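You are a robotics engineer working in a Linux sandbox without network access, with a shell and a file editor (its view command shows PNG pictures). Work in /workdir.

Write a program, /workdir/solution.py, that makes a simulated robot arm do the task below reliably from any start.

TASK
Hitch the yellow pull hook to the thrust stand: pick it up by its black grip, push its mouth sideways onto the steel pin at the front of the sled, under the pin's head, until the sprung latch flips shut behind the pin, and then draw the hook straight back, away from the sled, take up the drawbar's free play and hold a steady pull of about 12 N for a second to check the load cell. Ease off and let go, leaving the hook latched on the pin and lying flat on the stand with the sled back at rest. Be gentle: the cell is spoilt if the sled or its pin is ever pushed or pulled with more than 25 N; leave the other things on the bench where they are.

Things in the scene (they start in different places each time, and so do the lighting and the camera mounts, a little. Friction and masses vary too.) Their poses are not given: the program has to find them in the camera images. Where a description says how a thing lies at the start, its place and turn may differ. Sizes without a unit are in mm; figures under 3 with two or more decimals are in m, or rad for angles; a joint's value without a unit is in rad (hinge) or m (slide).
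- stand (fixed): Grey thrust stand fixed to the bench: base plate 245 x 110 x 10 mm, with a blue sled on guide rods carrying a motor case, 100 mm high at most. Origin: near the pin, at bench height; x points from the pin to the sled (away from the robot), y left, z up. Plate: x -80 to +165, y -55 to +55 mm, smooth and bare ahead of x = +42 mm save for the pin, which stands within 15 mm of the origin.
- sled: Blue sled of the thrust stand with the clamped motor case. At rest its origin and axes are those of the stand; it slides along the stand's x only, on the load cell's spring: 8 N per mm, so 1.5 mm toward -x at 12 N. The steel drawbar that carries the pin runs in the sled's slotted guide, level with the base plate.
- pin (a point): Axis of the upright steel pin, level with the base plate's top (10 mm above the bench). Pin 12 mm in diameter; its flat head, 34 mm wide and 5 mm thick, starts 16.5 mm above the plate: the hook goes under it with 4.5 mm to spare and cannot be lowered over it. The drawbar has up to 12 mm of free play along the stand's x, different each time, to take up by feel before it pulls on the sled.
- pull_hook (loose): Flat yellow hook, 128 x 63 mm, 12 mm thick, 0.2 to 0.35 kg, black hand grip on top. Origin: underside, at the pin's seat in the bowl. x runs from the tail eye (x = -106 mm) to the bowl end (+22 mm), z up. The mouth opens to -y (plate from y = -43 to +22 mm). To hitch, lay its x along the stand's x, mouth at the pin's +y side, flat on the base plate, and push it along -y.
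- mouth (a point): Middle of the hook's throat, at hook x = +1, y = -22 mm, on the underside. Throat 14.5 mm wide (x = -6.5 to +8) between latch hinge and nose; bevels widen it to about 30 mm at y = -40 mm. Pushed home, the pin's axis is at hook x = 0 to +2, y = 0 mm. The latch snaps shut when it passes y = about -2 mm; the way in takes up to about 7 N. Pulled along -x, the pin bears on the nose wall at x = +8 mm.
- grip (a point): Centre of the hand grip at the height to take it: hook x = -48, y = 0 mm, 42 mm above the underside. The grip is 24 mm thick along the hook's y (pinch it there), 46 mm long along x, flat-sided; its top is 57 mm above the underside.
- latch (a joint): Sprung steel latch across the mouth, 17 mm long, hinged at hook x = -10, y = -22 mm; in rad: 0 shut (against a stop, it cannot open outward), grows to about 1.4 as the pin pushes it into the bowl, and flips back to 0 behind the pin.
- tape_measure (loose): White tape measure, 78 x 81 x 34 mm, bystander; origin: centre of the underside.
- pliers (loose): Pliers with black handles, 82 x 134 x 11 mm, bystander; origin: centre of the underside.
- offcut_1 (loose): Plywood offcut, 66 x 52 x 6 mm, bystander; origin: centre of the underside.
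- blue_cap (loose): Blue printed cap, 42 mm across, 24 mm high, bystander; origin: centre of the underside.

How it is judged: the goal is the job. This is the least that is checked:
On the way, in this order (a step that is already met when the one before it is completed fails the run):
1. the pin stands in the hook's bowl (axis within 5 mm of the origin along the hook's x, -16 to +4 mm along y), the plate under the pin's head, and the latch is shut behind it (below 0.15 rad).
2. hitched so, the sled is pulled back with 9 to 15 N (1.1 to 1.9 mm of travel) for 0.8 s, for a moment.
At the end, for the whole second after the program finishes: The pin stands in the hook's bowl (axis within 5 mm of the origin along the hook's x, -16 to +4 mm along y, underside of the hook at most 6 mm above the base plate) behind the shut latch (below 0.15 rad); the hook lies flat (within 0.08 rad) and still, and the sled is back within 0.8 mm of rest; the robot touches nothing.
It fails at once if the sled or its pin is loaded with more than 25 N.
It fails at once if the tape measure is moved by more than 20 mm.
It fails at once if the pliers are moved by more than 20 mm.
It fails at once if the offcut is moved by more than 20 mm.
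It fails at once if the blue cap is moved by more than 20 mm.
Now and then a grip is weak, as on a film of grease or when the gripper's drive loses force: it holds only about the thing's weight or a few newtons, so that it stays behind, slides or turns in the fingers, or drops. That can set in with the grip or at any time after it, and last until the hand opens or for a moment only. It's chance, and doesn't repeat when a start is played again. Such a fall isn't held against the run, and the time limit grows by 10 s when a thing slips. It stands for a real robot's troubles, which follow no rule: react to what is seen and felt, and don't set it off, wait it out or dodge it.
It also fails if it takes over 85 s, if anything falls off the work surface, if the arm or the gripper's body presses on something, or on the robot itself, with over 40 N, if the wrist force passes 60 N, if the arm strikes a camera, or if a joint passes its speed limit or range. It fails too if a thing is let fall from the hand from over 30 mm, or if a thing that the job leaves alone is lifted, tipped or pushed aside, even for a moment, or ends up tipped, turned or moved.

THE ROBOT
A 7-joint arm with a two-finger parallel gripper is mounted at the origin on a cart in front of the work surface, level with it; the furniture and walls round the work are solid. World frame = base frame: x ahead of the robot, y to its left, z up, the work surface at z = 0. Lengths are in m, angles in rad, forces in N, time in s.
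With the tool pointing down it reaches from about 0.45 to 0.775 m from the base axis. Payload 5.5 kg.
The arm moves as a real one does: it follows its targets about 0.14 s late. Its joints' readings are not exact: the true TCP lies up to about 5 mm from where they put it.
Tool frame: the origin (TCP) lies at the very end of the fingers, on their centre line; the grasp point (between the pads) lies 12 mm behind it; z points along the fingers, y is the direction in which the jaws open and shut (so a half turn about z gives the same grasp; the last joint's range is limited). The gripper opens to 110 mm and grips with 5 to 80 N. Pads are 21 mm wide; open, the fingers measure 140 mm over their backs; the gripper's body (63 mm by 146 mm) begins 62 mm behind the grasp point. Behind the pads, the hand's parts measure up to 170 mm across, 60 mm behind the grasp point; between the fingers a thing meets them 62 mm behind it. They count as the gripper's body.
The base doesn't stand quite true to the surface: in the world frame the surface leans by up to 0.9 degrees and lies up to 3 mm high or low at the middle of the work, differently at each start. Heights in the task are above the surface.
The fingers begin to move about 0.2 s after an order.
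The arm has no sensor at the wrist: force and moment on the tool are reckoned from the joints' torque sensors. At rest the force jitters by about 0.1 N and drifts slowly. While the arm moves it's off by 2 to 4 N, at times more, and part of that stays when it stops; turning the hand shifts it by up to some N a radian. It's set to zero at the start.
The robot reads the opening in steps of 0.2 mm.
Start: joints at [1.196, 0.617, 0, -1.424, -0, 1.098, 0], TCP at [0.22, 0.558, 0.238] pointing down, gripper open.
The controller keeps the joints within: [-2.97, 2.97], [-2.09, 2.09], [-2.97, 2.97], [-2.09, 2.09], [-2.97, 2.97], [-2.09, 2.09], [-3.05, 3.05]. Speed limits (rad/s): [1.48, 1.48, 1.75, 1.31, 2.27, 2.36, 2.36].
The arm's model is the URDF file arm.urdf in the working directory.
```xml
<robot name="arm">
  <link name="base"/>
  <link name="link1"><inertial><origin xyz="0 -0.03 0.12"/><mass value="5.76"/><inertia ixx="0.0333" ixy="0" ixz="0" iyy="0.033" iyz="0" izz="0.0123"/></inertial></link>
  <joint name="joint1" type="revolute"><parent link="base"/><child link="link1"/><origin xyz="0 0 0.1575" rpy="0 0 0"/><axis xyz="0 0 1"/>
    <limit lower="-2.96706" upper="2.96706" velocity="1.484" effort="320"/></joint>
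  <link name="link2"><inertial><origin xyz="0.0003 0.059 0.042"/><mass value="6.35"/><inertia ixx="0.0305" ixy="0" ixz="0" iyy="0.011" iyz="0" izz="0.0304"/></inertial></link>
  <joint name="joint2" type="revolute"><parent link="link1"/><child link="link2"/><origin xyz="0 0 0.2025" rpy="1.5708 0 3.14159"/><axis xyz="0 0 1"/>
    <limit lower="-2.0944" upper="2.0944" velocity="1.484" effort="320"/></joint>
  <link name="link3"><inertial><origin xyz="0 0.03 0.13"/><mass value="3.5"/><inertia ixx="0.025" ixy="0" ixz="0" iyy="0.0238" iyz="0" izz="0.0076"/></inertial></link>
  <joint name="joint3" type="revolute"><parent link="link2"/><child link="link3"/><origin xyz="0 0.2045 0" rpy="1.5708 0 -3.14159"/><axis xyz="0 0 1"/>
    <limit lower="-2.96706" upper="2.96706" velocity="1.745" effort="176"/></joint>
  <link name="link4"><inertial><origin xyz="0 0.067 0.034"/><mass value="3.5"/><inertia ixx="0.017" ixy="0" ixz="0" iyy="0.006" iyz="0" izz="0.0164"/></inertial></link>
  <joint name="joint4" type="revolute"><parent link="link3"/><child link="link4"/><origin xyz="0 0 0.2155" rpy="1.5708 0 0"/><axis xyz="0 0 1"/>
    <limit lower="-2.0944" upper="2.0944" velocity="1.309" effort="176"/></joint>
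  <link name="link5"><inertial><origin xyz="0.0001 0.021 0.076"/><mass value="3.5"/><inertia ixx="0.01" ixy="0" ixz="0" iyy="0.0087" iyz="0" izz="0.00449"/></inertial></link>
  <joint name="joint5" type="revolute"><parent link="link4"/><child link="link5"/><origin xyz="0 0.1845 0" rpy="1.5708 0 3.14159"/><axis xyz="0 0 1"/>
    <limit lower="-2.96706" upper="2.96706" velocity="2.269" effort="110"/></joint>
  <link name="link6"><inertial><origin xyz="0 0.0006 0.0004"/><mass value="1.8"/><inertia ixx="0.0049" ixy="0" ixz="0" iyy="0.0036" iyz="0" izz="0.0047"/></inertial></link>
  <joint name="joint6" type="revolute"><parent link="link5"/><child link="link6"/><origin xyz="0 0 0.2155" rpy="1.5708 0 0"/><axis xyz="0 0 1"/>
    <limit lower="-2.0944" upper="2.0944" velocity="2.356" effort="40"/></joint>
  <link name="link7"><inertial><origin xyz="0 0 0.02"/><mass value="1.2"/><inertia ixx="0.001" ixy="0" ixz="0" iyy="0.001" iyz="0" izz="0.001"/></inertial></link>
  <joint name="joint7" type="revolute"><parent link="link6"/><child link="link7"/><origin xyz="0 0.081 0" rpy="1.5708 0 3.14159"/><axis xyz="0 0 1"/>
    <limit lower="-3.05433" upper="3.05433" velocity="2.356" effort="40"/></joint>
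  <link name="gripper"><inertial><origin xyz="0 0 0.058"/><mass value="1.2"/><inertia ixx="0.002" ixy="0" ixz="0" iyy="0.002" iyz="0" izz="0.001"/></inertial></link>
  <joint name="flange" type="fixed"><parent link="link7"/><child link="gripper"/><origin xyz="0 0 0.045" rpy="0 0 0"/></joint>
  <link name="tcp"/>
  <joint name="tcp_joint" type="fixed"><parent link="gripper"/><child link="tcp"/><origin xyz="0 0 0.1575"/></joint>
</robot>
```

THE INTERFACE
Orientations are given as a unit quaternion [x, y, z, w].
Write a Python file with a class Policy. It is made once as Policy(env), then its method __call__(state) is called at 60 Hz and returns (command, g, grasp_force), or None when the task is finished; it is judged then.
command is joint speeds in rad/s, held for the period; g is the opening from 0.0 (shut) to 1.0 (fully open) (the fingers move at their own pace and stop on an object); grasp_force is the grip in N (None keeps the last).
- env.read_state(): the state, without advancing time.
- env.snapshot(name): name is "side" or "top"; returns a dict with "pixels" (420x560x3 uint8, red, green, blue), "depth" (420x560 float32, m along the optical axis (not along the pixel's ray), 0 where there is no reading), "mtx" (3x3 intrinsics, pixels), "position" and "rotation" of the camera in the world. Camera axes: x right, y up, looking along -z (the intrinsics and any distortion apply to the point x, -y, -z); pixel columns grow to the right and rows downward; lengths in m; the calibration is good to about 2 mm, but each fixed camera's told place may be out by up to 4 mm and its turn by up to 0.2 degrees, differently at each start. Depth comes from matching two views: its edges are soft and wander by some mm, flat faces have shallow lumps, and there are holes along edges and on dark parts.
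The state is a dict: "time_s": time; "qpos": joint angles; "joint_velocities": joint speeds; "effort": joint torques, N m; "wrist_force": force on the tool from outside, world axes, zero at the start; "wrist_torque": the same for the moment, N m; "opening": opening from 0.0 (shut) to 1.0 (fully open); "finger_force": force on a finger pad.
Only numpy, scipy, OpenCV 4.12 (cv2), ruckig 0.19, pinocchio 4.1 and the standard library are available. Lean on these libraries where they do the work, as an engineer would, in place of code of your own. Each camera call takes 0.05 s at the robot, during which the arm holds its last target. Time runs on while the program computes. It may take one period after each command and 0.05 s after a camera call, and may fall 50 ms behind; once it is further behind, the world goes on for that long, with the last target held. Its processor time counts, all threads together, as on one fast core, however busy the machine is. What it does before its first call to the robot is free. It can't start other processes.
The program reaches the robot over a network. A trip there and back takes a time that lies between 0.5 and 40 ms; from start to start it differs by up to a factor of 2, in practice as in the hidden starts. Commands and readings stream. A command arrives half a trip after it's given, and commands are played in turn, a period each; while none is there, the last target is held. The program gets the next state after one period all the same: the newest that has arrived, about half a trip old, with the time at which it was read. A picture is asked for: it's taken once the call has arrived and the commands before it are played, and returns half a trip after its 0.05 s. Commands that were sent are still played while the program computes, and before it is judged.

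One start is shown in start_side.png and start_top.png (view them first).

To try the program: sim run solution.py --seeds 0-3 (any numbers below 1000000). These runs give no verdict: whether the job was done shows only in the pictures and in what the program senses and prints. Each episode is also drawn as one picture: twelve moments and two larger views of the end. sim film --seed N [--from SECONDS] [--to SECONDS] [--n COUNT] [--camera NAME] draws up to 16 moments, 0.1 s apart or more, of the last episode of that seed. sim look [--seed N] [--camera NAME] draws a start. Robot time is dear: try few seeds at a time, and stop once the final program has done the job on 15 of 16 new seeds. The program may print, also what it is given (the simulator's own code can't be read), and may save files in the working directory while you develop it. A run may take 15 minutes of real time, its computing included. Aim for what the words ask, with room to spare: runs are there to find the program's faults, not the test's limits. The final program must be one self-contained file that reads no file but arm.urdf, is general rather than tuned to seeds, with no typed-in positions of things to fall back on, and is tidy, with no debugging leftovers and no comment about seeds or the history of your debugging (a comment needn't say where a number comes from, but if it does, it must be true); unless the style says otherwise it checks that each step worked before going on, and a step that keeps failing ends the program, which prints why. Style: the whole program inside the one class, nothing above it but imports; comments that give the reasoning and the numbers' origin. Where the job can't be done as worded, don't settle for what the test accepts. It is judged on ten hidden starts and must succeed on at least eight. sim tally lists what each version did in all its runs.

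View /workdir/start_side.png

View /workdir/start_top.png

```bash
cd /workdir; ls -la; sim --help; sim run --help; sim look --help; sim film --help; nproc; python --version; python -c "import matplotlib; print(matplotlib.__version__)"
```

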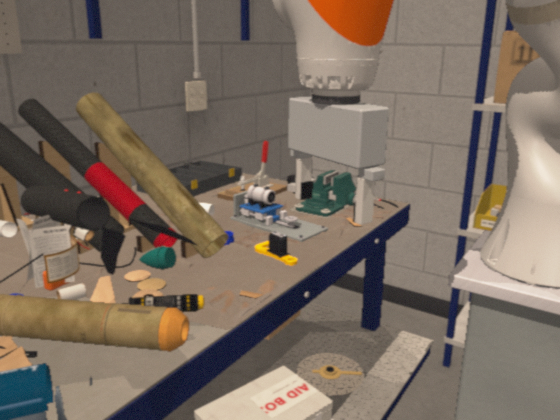

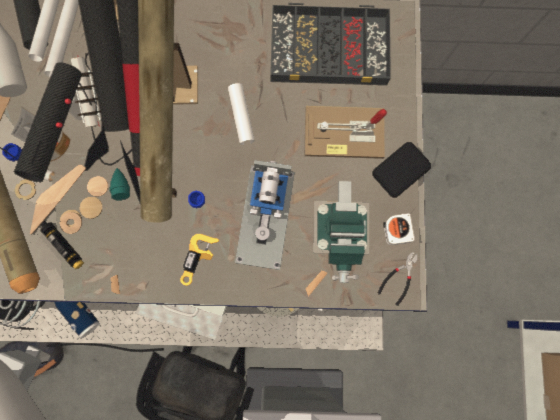

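```text
total 724
drwxr-xr-x  3 agent agent   4096 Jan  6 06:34 .
drwxr-xr-x 23 root  root    4096 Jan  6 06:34 ..
-rw-r--r--  1 agent agent   3287 Jan  1  1970 arm.urdf
drwxr-xr-x  2 agent agent   4096 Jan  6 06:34 pics
-rw-r--r--  1 agent agent 358208 Jan  1  1970 start_side.png
-rw-r--r--  1 agent agent 364221 Jan  1  1970 start_top.png
usage: sim [-h] {run,look,film,tally} ...

positional arguments:
  {run,look,film,tally}

options:
  -h, --help            show this help message and exit
usage: sim run [-h] [--seeds SEEDS] [--film] program

positional arguments:
  program

options:
  -h, --help     show this help message and exit
  --seeds SEEDS
  --film
usage: sim look [-h] [--seed SEED] [--camera CAMERA]

options:
  -h, --help       show this help message and exit
  --seed SEED
  --camera CAMERA
usage: sim film [-h] [--seed SEED] [--from START] [--to STOP] [--n N]
                [--camera CAMERA]

options:
  -h, --help       show this help message and exit
  --seed SEED
  --from START
  --to STOP
  --n N
  --camera CAMERA
4
Python 3.13.15
Traceback (most recent call last):
  File "<string>", line 1, in <module>
    import matplotlib; print(matplotlib.__version__)
    ^^^^^^^^^^^^^^^^^
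ModuleNotFoundError: No module named 'matplotlib'
```

```bash
cd /workdir; mkdir -p data; cat > grab.py <<'E'
import numpy as np, pickle, time, os
class Policy:
    def __init__(s, env):
        s.env=env
        d={'top':[env.snapshot('top') for _ in range(4)],'side':[env.snapshot('side') for _ in range(2)],'state':env.read_state()}
        n=len(os.listdir('data'))
        pickle.dump(d,open('data/g%02d.pkl'%n,'wb'))
        print(n,d['state'],{k:(d[k][0]['position'],d[k][0]['rotation'],d[k][0]['mtx'],list(d[k][0].keys())) for k in('top','side')})
    def __call__(s,st): return None
E
sim run grab.py --seeds 0-0; ls pics data; sim tally
```

```text
seed 0: ran (1.62 s)
  peaks (forces smoothed over 0.04 s; joint_speed as a share of its limit): {'wrist_N': 0.05, 'joint_speed': 0.0}
  printed:
    0 {'time_s': 0.325, 'qpos': array([ 1.19599680e+00,  6.17302972e-01,  3.12734061e-06, -1.42439606e+00,
           -3.81235804e-07,  1.09829798e+00, -7.08839351e-06]), 'joint_velocities': array([ 0.00033085,  0.00056117,  0.00068453, -0.00103331, -0.00121331,
            0.00068171, -0.00043219]), 'effort': array([-1.73811629e-01, -6.05703145e+01, -5.94025584e-01,  2.46716337e+01,
           -6.57361838e-01, -5.36381147e-02, -2.12278029e-03]), 'wrist_force': array([-0.08835214, -0.08544382,  0.08087343]), 'wrist_torque': array([-0.03613832,  0.01233259, -0.00996449]), 'finger_force': 0.0, 'opening': 0.9995837104072399} {'top': (array([0.37414549, 0.11067653, 1.35013701]), array([ 0.06986926, -0.06555106, -0.70264054,  0.70506568]), array([[559.7795348 ,   0.        , 274.69923227],
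           [  0.        , 559.7795348 , 207.42807851],
           [  0.        ,   0.        ,   1.        ]]), ['pixels', 'depth', 'mtx', 'position', 'rotation']), 'side': (array([-0.10660901,  1.14406061,  0.46855708]), array([-0.17854512,  0.56144727,  0.77503723, -0.22850797]), array([[507.9147993 ,   0.        , 282.98762069],
           [  0.        , 507.9147993 , 202.44578908],
           [  0.        ,   0.        ,   1.        ]]), ['pixels', 'depth', 'mtx', 'position', 'rotation'])}
1 run
data:
g00.pkl

pics:
version 1, grab.py: 1 runs, on seeds 0; peak wrist force 0 N, highest fall 0 mm, largest shift of a thing to be left alone 0 mm
The program as it stands hasn't run.
```

```bash
cd /workdir; sed -i 's/^        print(n,.*/        print(n)/' grab.py; sim run grab.py --seeds 1-11 | grep -v peaks | tr '\n' ' '; ls pics data
cat > v.py <<'E'
import pickle,numpy as np,cv2,glob
fs=sorted(glob.glob('data/g*.pkl'))
for cam in('top','side'):
    ims=[pickle.load(open(f,'rb'))[cam][0]['pixels'][:,:,::-1] for f in fs]
    cv2.imwrite(f'all_{cam}.png',np.vstack([np.hstack(ims[i:i+3]) for i in range(0,12,3)]))
E
python v.py
```

View /workdir/all_top.png

View /workdir/all_side.png

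```text
seed 1: ran (1.62 s)   printed:     1 seed 2: ran (1.62 s)   printed:     2 seed 3: ran (1.63 s)   printed:     3 seed 4: ran (1.62 s)   printed:     4 seed 5: ran (1.62 s)   printed:     5 seed 6: ran (1.63 s)   printed:     6 seed 7: ran (1.62 s)   printed:     8 seed 8: ran (1.63 s)   printed:     7 seed 9: ran (1.62 s)   printed:     10 seed 10: ran (1.62 s)   printed:     9 seed 11: ran (1.62 s)   printed:     11 11 run data:
g00.pkl
g01.pkl
g02.pkl
g03.pkl
g04.pkl
g05.pkl
g06.pkl
g07.pkl
g08.pkl
g09.pkl
g10.pkl
g11.pkl

pics:
```

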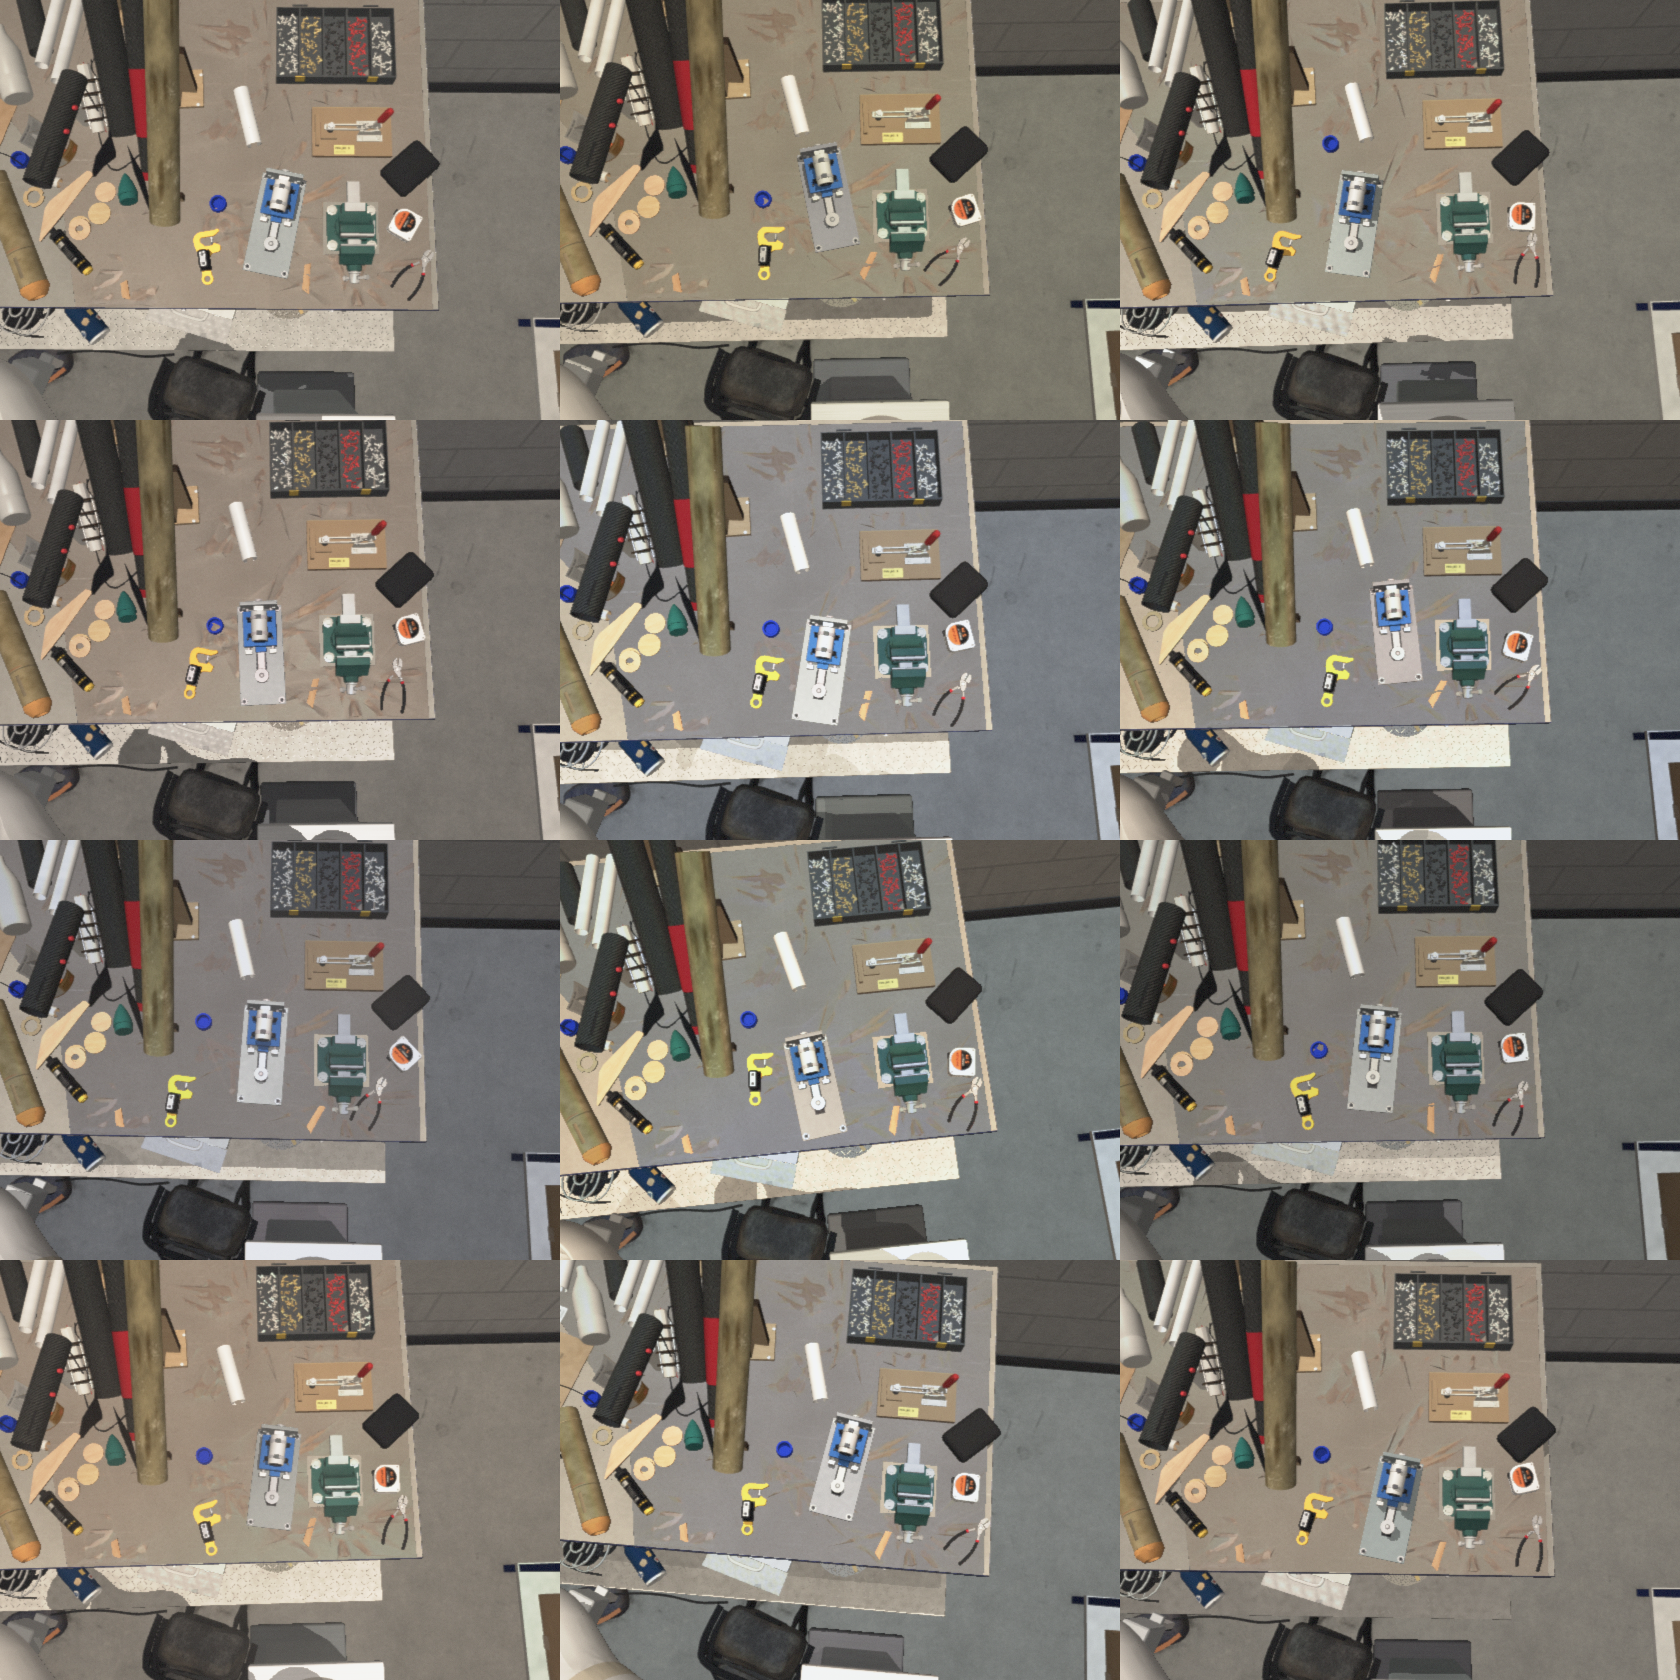

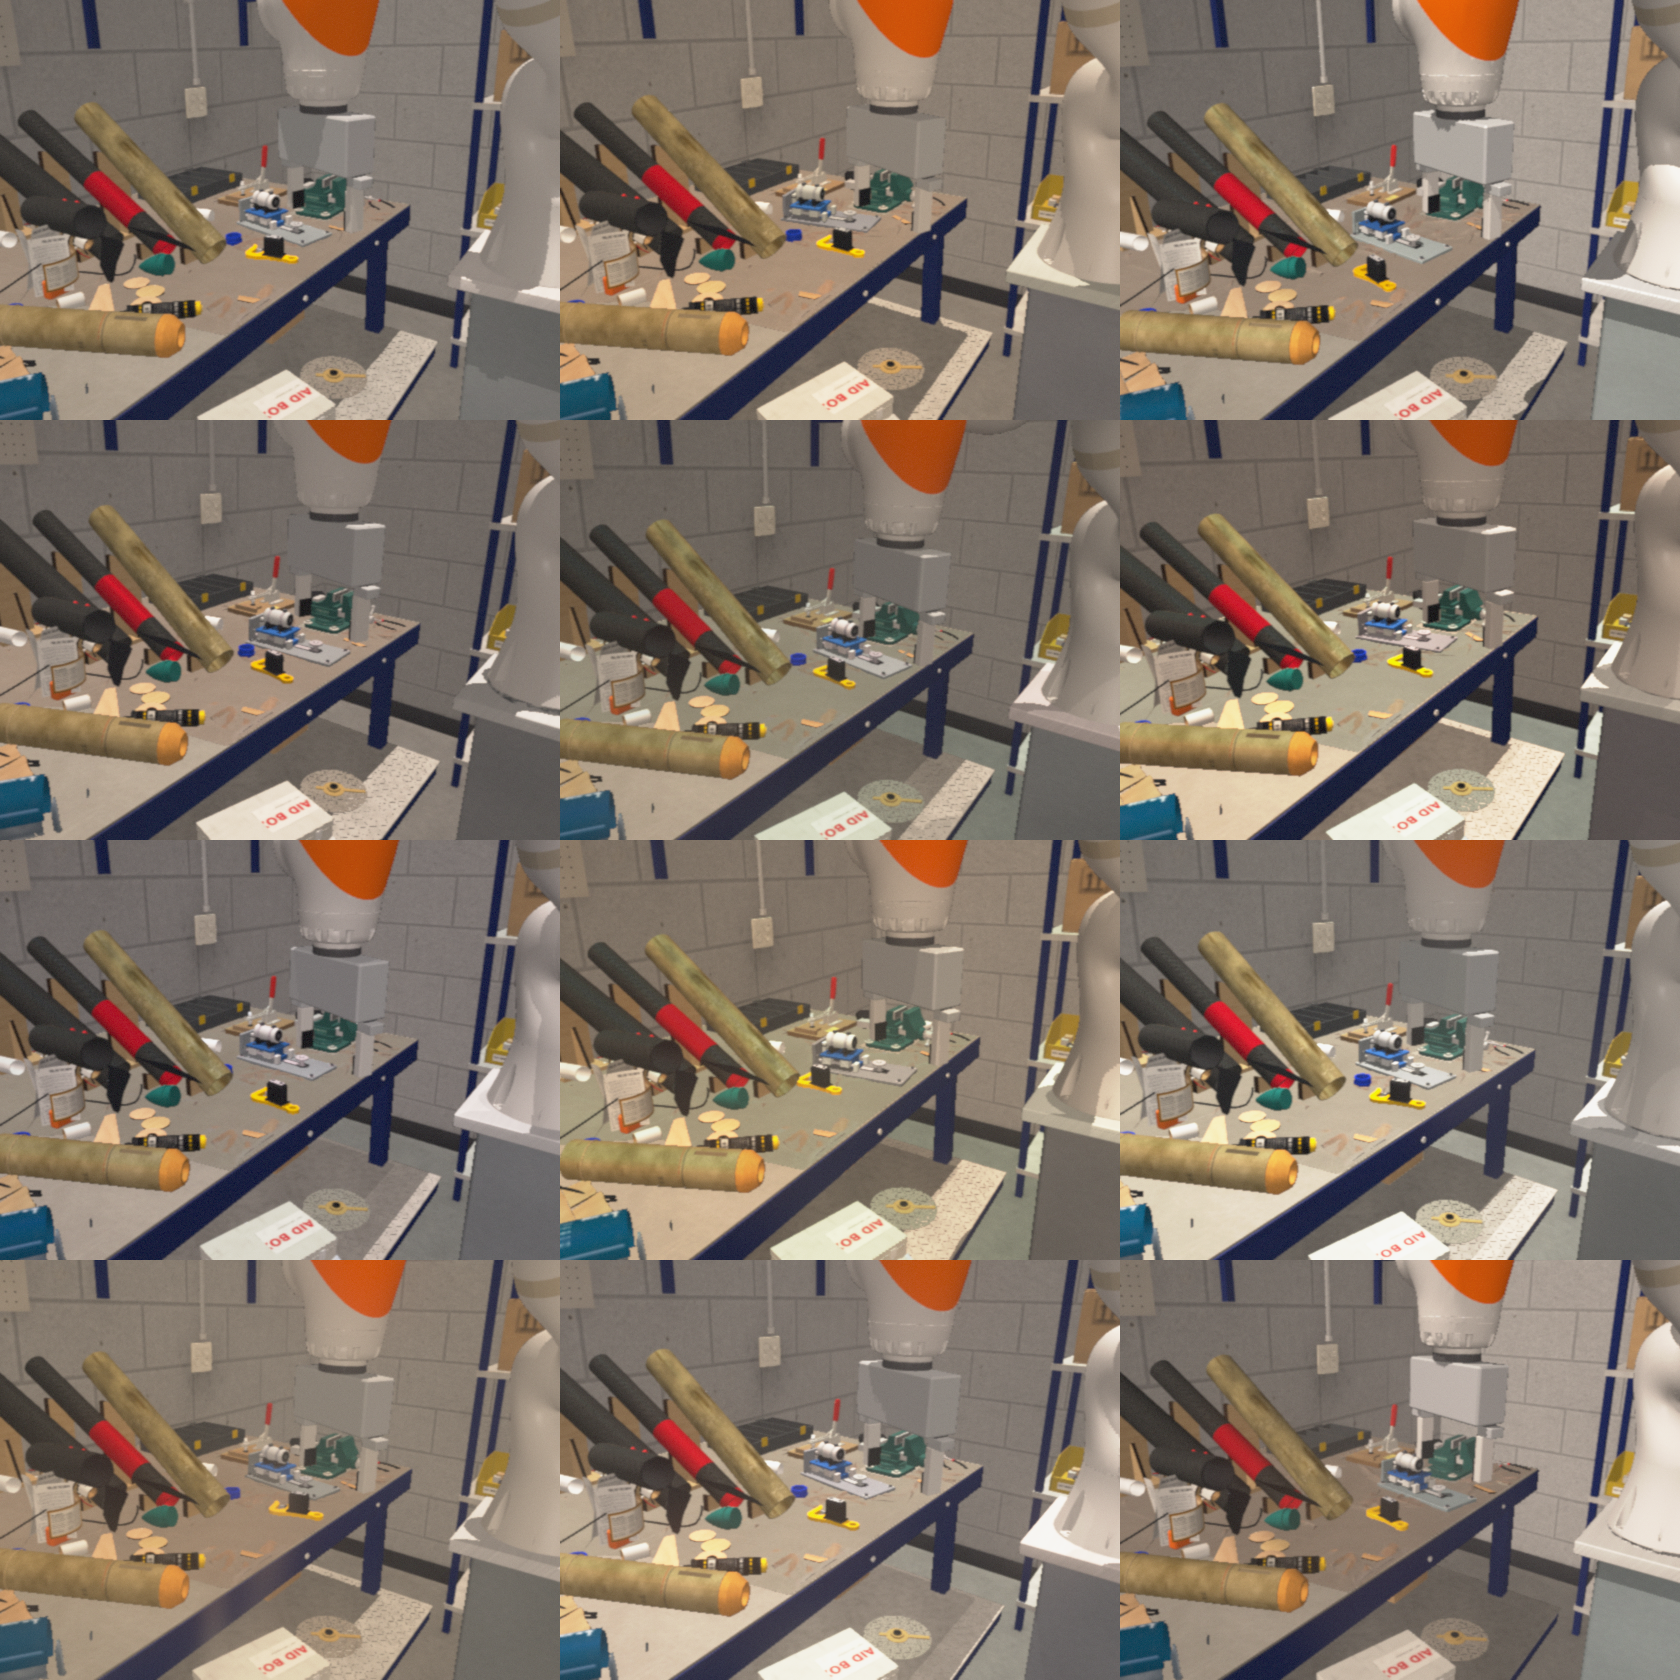

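```bash
cd /workdir; cat > lib.py <<'E'
import pickle,numpy as np,cv2,glob
from scipy.spatial.transform import Rotation as Ro
def load(i): return pickle.load(open('data/g%02d.pkl'%i,'rb'))
def cloud(s,depth=None):
    d=s['depth'] if depth is None else depth;K=s['mtx'];v,u=np.indices(d.shape)
    p=np.stack([(u-K[0,2])/K[0,0]*d,-(v-K[1,2])/K[1,1]*d,-d],-1)
    return p@Ro.from_quat(s['rotation']).as_matrix().T+s['position']
def proj(s,P):
    p=(P-s['position'])@Ro.from_quat(s['rotation']).as_matrix();K=s['mtx']
    return np.stack([K[0,2]+K[0,0]*p[...,0]/-p[...,2],K[1,2]+K[1,1]*p[...,1]/p[...,2]],-1)
def ortho(s,img,c,yaw,z,xr,yr,res):
    X,Y=np.meshgrid(np.arange(xr[1],xr[0],-res),np.arange(yr[1],yr[0],-res),indexing='ij')
    P=np.stack([c[0]+np.cos(yaw)*X-np.sin(yaw)*Y,c[1]+np.sin(yaw)*X+np.cos(yaw)*Y,X*0+z],-1)
    uv=proj(s,P).astype(np.float32)
    return cv2.remap(img,uv[...,0],uv[...,1],cv2.INTER_CUBIC)
E
cat > v.py <<'E'
from lib import *
rows=[]
for i in (0,4,9):
    d=load(i);s=d['top'][0]
    rgb=np.mean([t['pixels'] for t in d['top']],0).astype(np.uint8)
    z=cloud(s)[...,2];z[s['depth']==0]=-1
    print(np.std(d['top'][0]['depth'][230:260,170:190]-d['top'][1]['depth'][230:260,170:190]),np.std(z[270:290,220:240]),np.mean(z[270:290,220:240]),np.std(d['top'][0]['pixels'].astype(float)-d['top'][1]['pixels']))
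    zc=cv2.applyColorMap(np.clip((z+.01)/.08*255,0,255).astype(np.uint8),cv2.COLORMAP_TURBO);zc[s['depth']==0]=0
    rows.append(np.hstack([ortho(s,im,(0,0),0,.01,(.42,.8),(-.15,.35),.0006) for im in (rgb[:,:,::-1].copy(),zc)]))
cv2.imwrite('o.png',np.vstack(rows))
E
python v.py
```

View /workdir/o.png

```text
0.15562928 0.05040600986204917 0.005128014774803336 2.282052956705741
0.11038907 0.07130580942326273 0.0033580484066273336 2.2376205301703096
0.13692556 0.07113070719263684 0.002658227751972569 2.199770187780303
```

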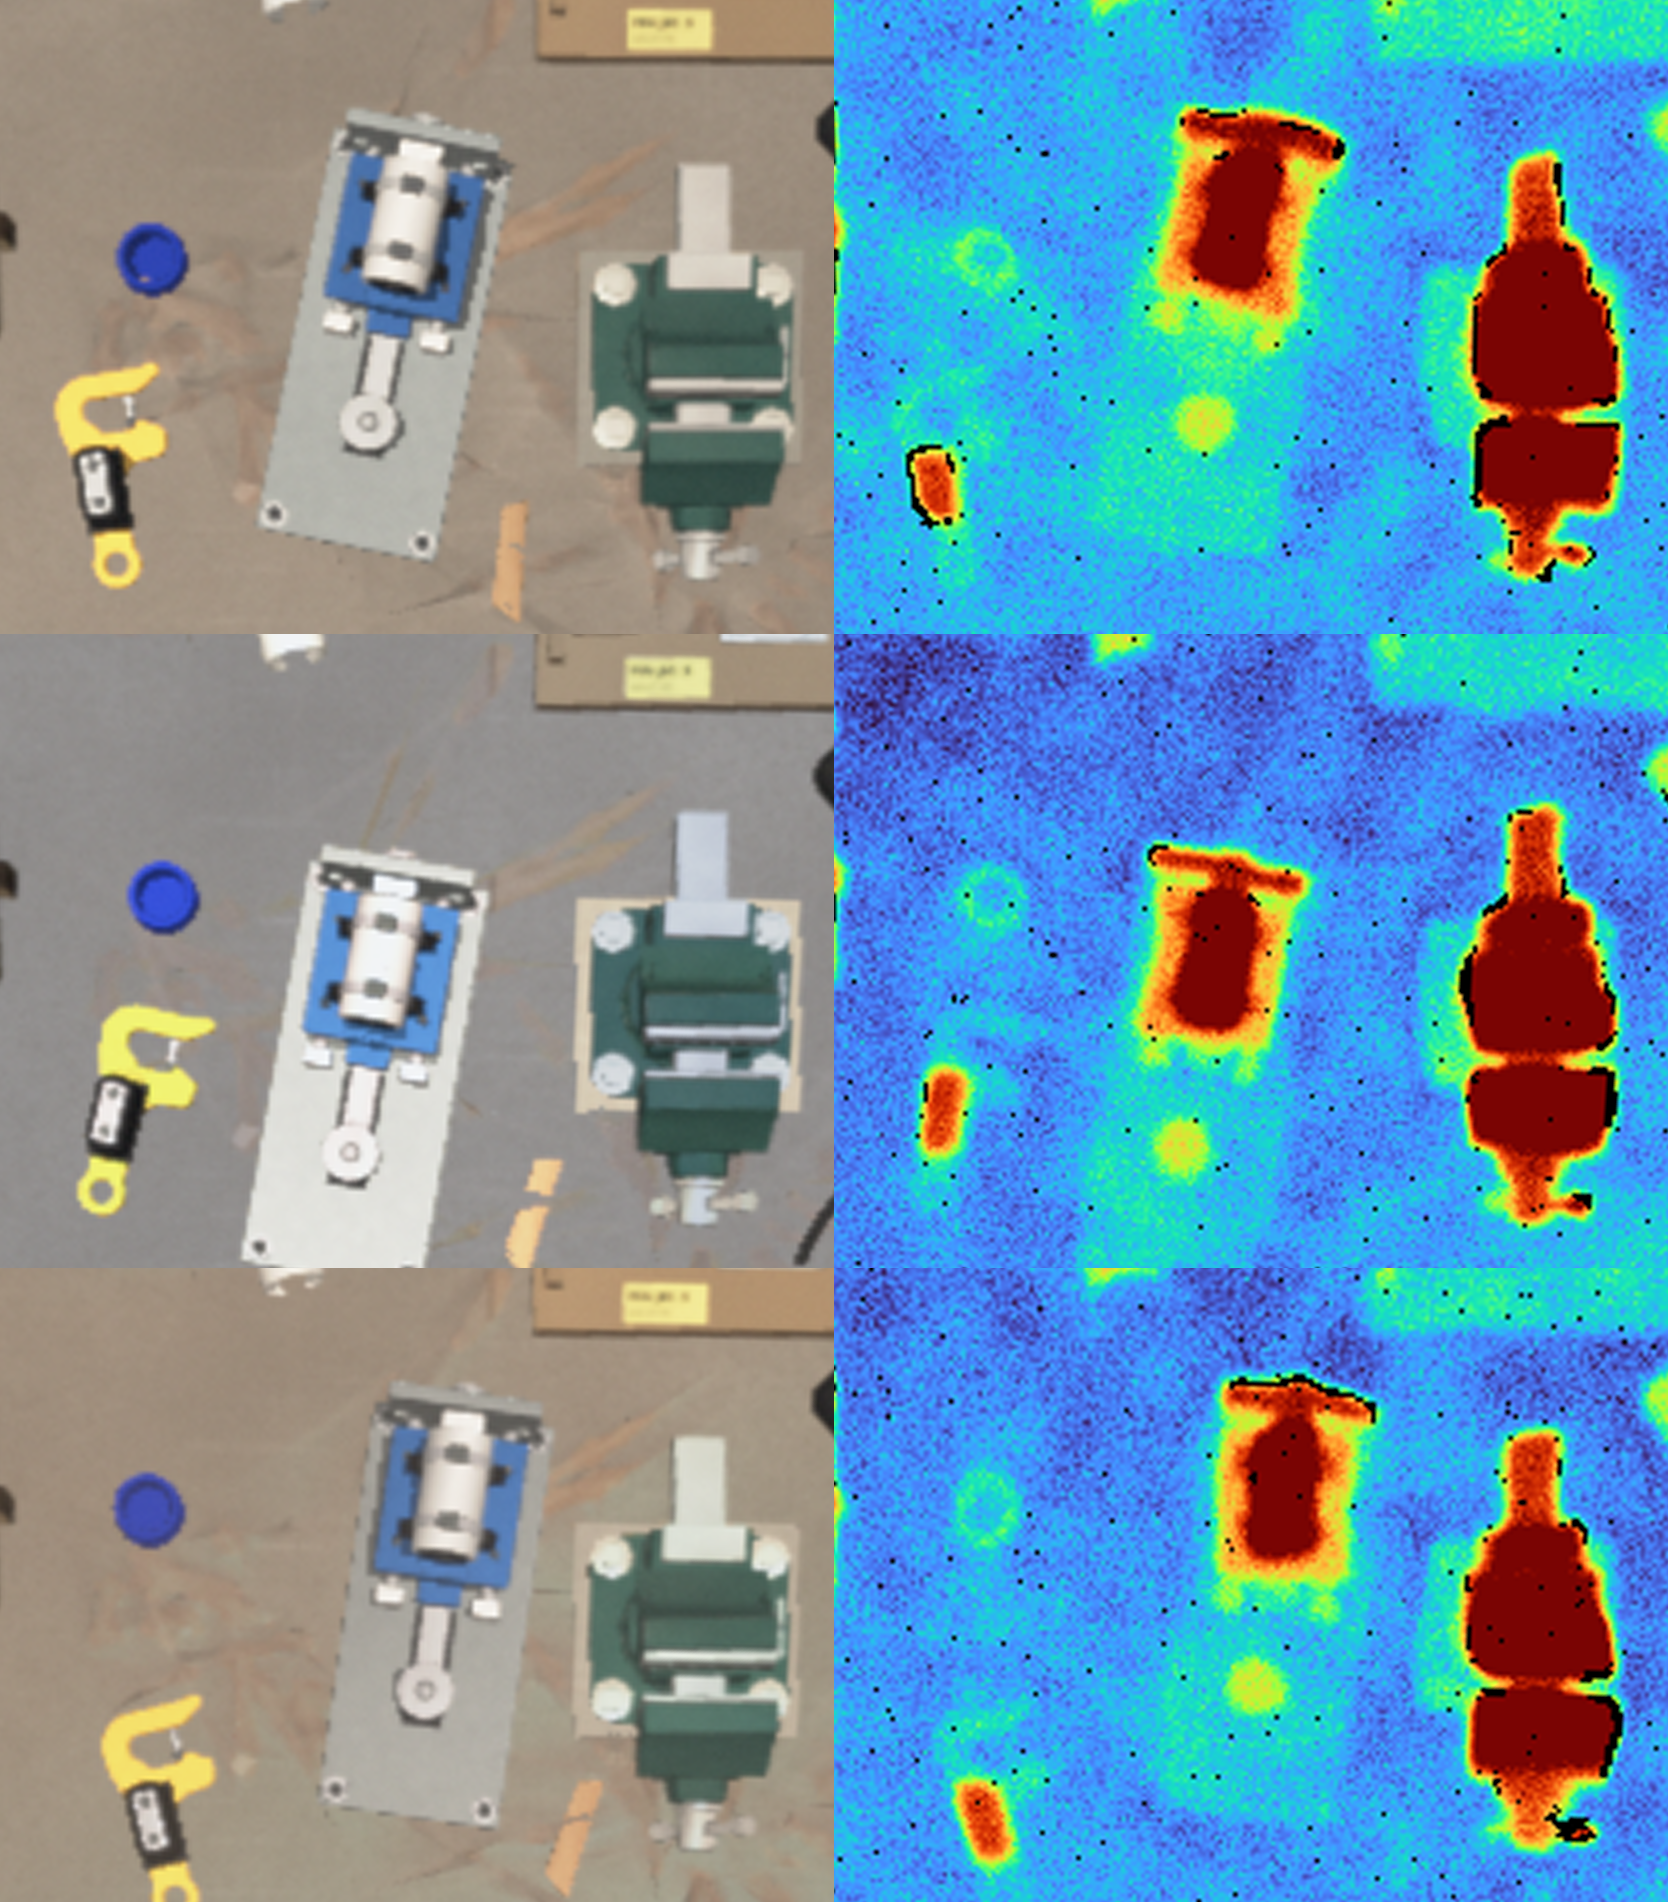

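```bash
cd /workdir; cat > v.py <<'E'
from lib import *
import scipy.ndimage as ni
H=[];S=[]
for i in range(12):
    d=load(i);s=d['top'][0]
    rgb=np.mean([t['pixels'] for t in d['top']],0).astype(np.float32)
    D=np.array([t['depth'] for t in d['top']]);dep=D.sum(0)/np.maximum((D>0).sum(0),1)
    P=cloud(s,dep);m=(P[...,0]>.42)&(P[...,0]<.85)&(P[...,1]>-.2)&(P[...,1]<.5)&(abs(P[...,2])<.015)
    Q=P[m];A=np.c_[Q[:,0]-.55,Q[:,1]-.2,np.ones(len(Q))];k=np.ones(len(Q),bool)
    for _ in range(8):
        c=np.linalg.lstsq(A[k],Q[k,2],rcond=None)[0];r=Q[:,2]-A@c;k=abs(r)<.004
    h=P[...,2]-(c[0]*(P[...,0]-.55)+c[1]*(P[...,1]-.2)+c[2])
    hsv=cv2.cvtColor(rgb.astype(np.uint8),cv2.COLOR_RGB2HSV)
    ws=(P[...,0]>.4)&(P[...,0]<.8)&(P[...,1]>-.0)&(P[...,1]<.38)&(dep>0)
    blue=ws&(hsv[...,0]>95)&(hsv[...,0]<115)&(hsv[...,1]>110)&(h>.03)
    b=P[blue][:,:2].mean(0)
    r=np.linalg.norm(P[...,:2]-b,axis=-1)
    sc=ni.uniform_filter(((h>.022)&(h<.04)).astype(float),9)*((r>.08)&(r<.14)&(P[...,0]<b[0]-.07))
    ys,xs=np.nonzero(sc>sc.max()-.05);pin=P[ys,xs,:2].mean(0);yaw=np.arctan2(*(b-pin)[::-1])
    S.append(ortho(s,rgb,pin,yaw,c[2]+.0315,(-.1,.18),(-.07,.07),.0005))
    yel=ws&(hsv[...,0]>20)&(hsv[...,0]<36)&(hsv[...,1]>110)&(hsv[...,2]>170)&(P[...,0]<.65)&(P[...,1]>pin[1])
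    q=P[yel][:,:2].mean(0)
    H.append(ortho(s,rgb,q,0,c[2]+.012,(-.1,.07),(-.05,.05),.00036))
    cap=ws&(hsv[...,0]>=113)&(hsv[...,0]<130)&(hsv[...,1]>150)&(h<.03)
    print(i,np.round(c*[57.3,57.3,1000],2),pin.round(3),round(yaw,2),np.linalg.norm(b-pin).round(4),'hook',q.round(3),'cap',np.median(P[cap][:,:2],0).round(3),np.median(hsv[yel],0),np.median(hsv[blue],0),np.median(hsv[cap],0))
cv2.imwrite('o.png',np.vstack([np.hstack(S[:6]),np.hstack(S[6:])])[:,:,::-1].clip(0,255).astype(np.uint8))
cv2.imwrite('o2.png',np.vstack([np.hstack(H[:6]),np.hstack(H[6:])])[:,:,::-1].clip(0,255).astype(np.uint8))
E
python v.py
```

View /workdir/o.png

View /workdir/o2.png

```text
0 [-0.28  0.38  8.26] [0.545 0.128] -0.18 0.1003 hook [0.53  0.284] cap [0.644 0.258] [ 26. 141. 246.] [108. 144. 168.] [115.  186.  167.5]
1 [-0.97 -0.15  1.2 ] [0.569 0.106] 0.21 0.1075 hook [0.513 0.261] cap [0.629 0.277] [ 26. 148. 241.] [107. 138. 161.] [115. 184. 156.]
2 [0.13 0.56 3.69] [0.532 0.213] -0.17 0.0939 hook [0.542 0.364] cap [0.786 0.265] [ 23. 155. 243.] [108. 140. 135.] [115. 187. 152.]
3 [ 0.5  -0.1  -4.64] [0.498 0.145] 0.0 0.106 hook [0.526 0.295] cap [0.627 0.258] [ 23. 154. 242.] [108. 150. 183.] [116. 183. 166.]
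4 [-0.87 -0.42  4.6 ] [0.489 0.141] -0.19 0.0986 hook [0.53  0.266] cap [0.642 0.252] [ 30. 134. 240.] [106.  146.  214.5] [115. 191. 207.]
5 [-0.34  0.55  2.57] [0.559 0.098] 0.08 0.1048 hook [0.513 0.251] cap [0.632 0.279] [ 31. 137. 238.] [108.  146.  200.5] [115.  190.  189.5]
6 [-0.47 -0.   11.87] [0.543 0.132] -0.07 0.106 hook [0.492 0.331] cap [0.673 0.278] [ 30. 139. 225.] [109. 132. 169.] [116. 173. 183.]
7 [-0.52 -0.15 11.1 ] [0.494 0.153] 0.09 0.0936 hook [0.585 0.288] cap [0.719 0.303] [ 30. 135. 241.] [106. 142. 175.] [115. 187. 185.]
8 [0.34 0.69 1.62] [0.539 0.141] -0.13 0.0947 hook [0.501 0.301] cap [0.606 0.269] [ 26. 153. 224.] [108.  148.  172.5] [115. 190. 165.]
9 [-0.79  0.32  6.14] [0.545 0.097] -0.16 0.1008 hook [0.489 0.254] cap [0.653 0.26 ] [ 25. 143. 244.] [108. 130. 176.] [117. 159. 174.]
10 [-0.62 -0.36  2.5 ] [0.578 0.114] -0.18 0.1006 hook [0.526 0.317] cap [0.663 0.253] [ 28. 141. 240.] [107. 148. 194.] [115. 190. 194.]
11 [-0.03 -0.46 -4.26] [0.491 0.124] -0.18 0.098 hook [0.528 0.303] cap [0.669 0.289] [ 24. 153. 242.] [108. 141. 125.] [115. 185. 124.]
```

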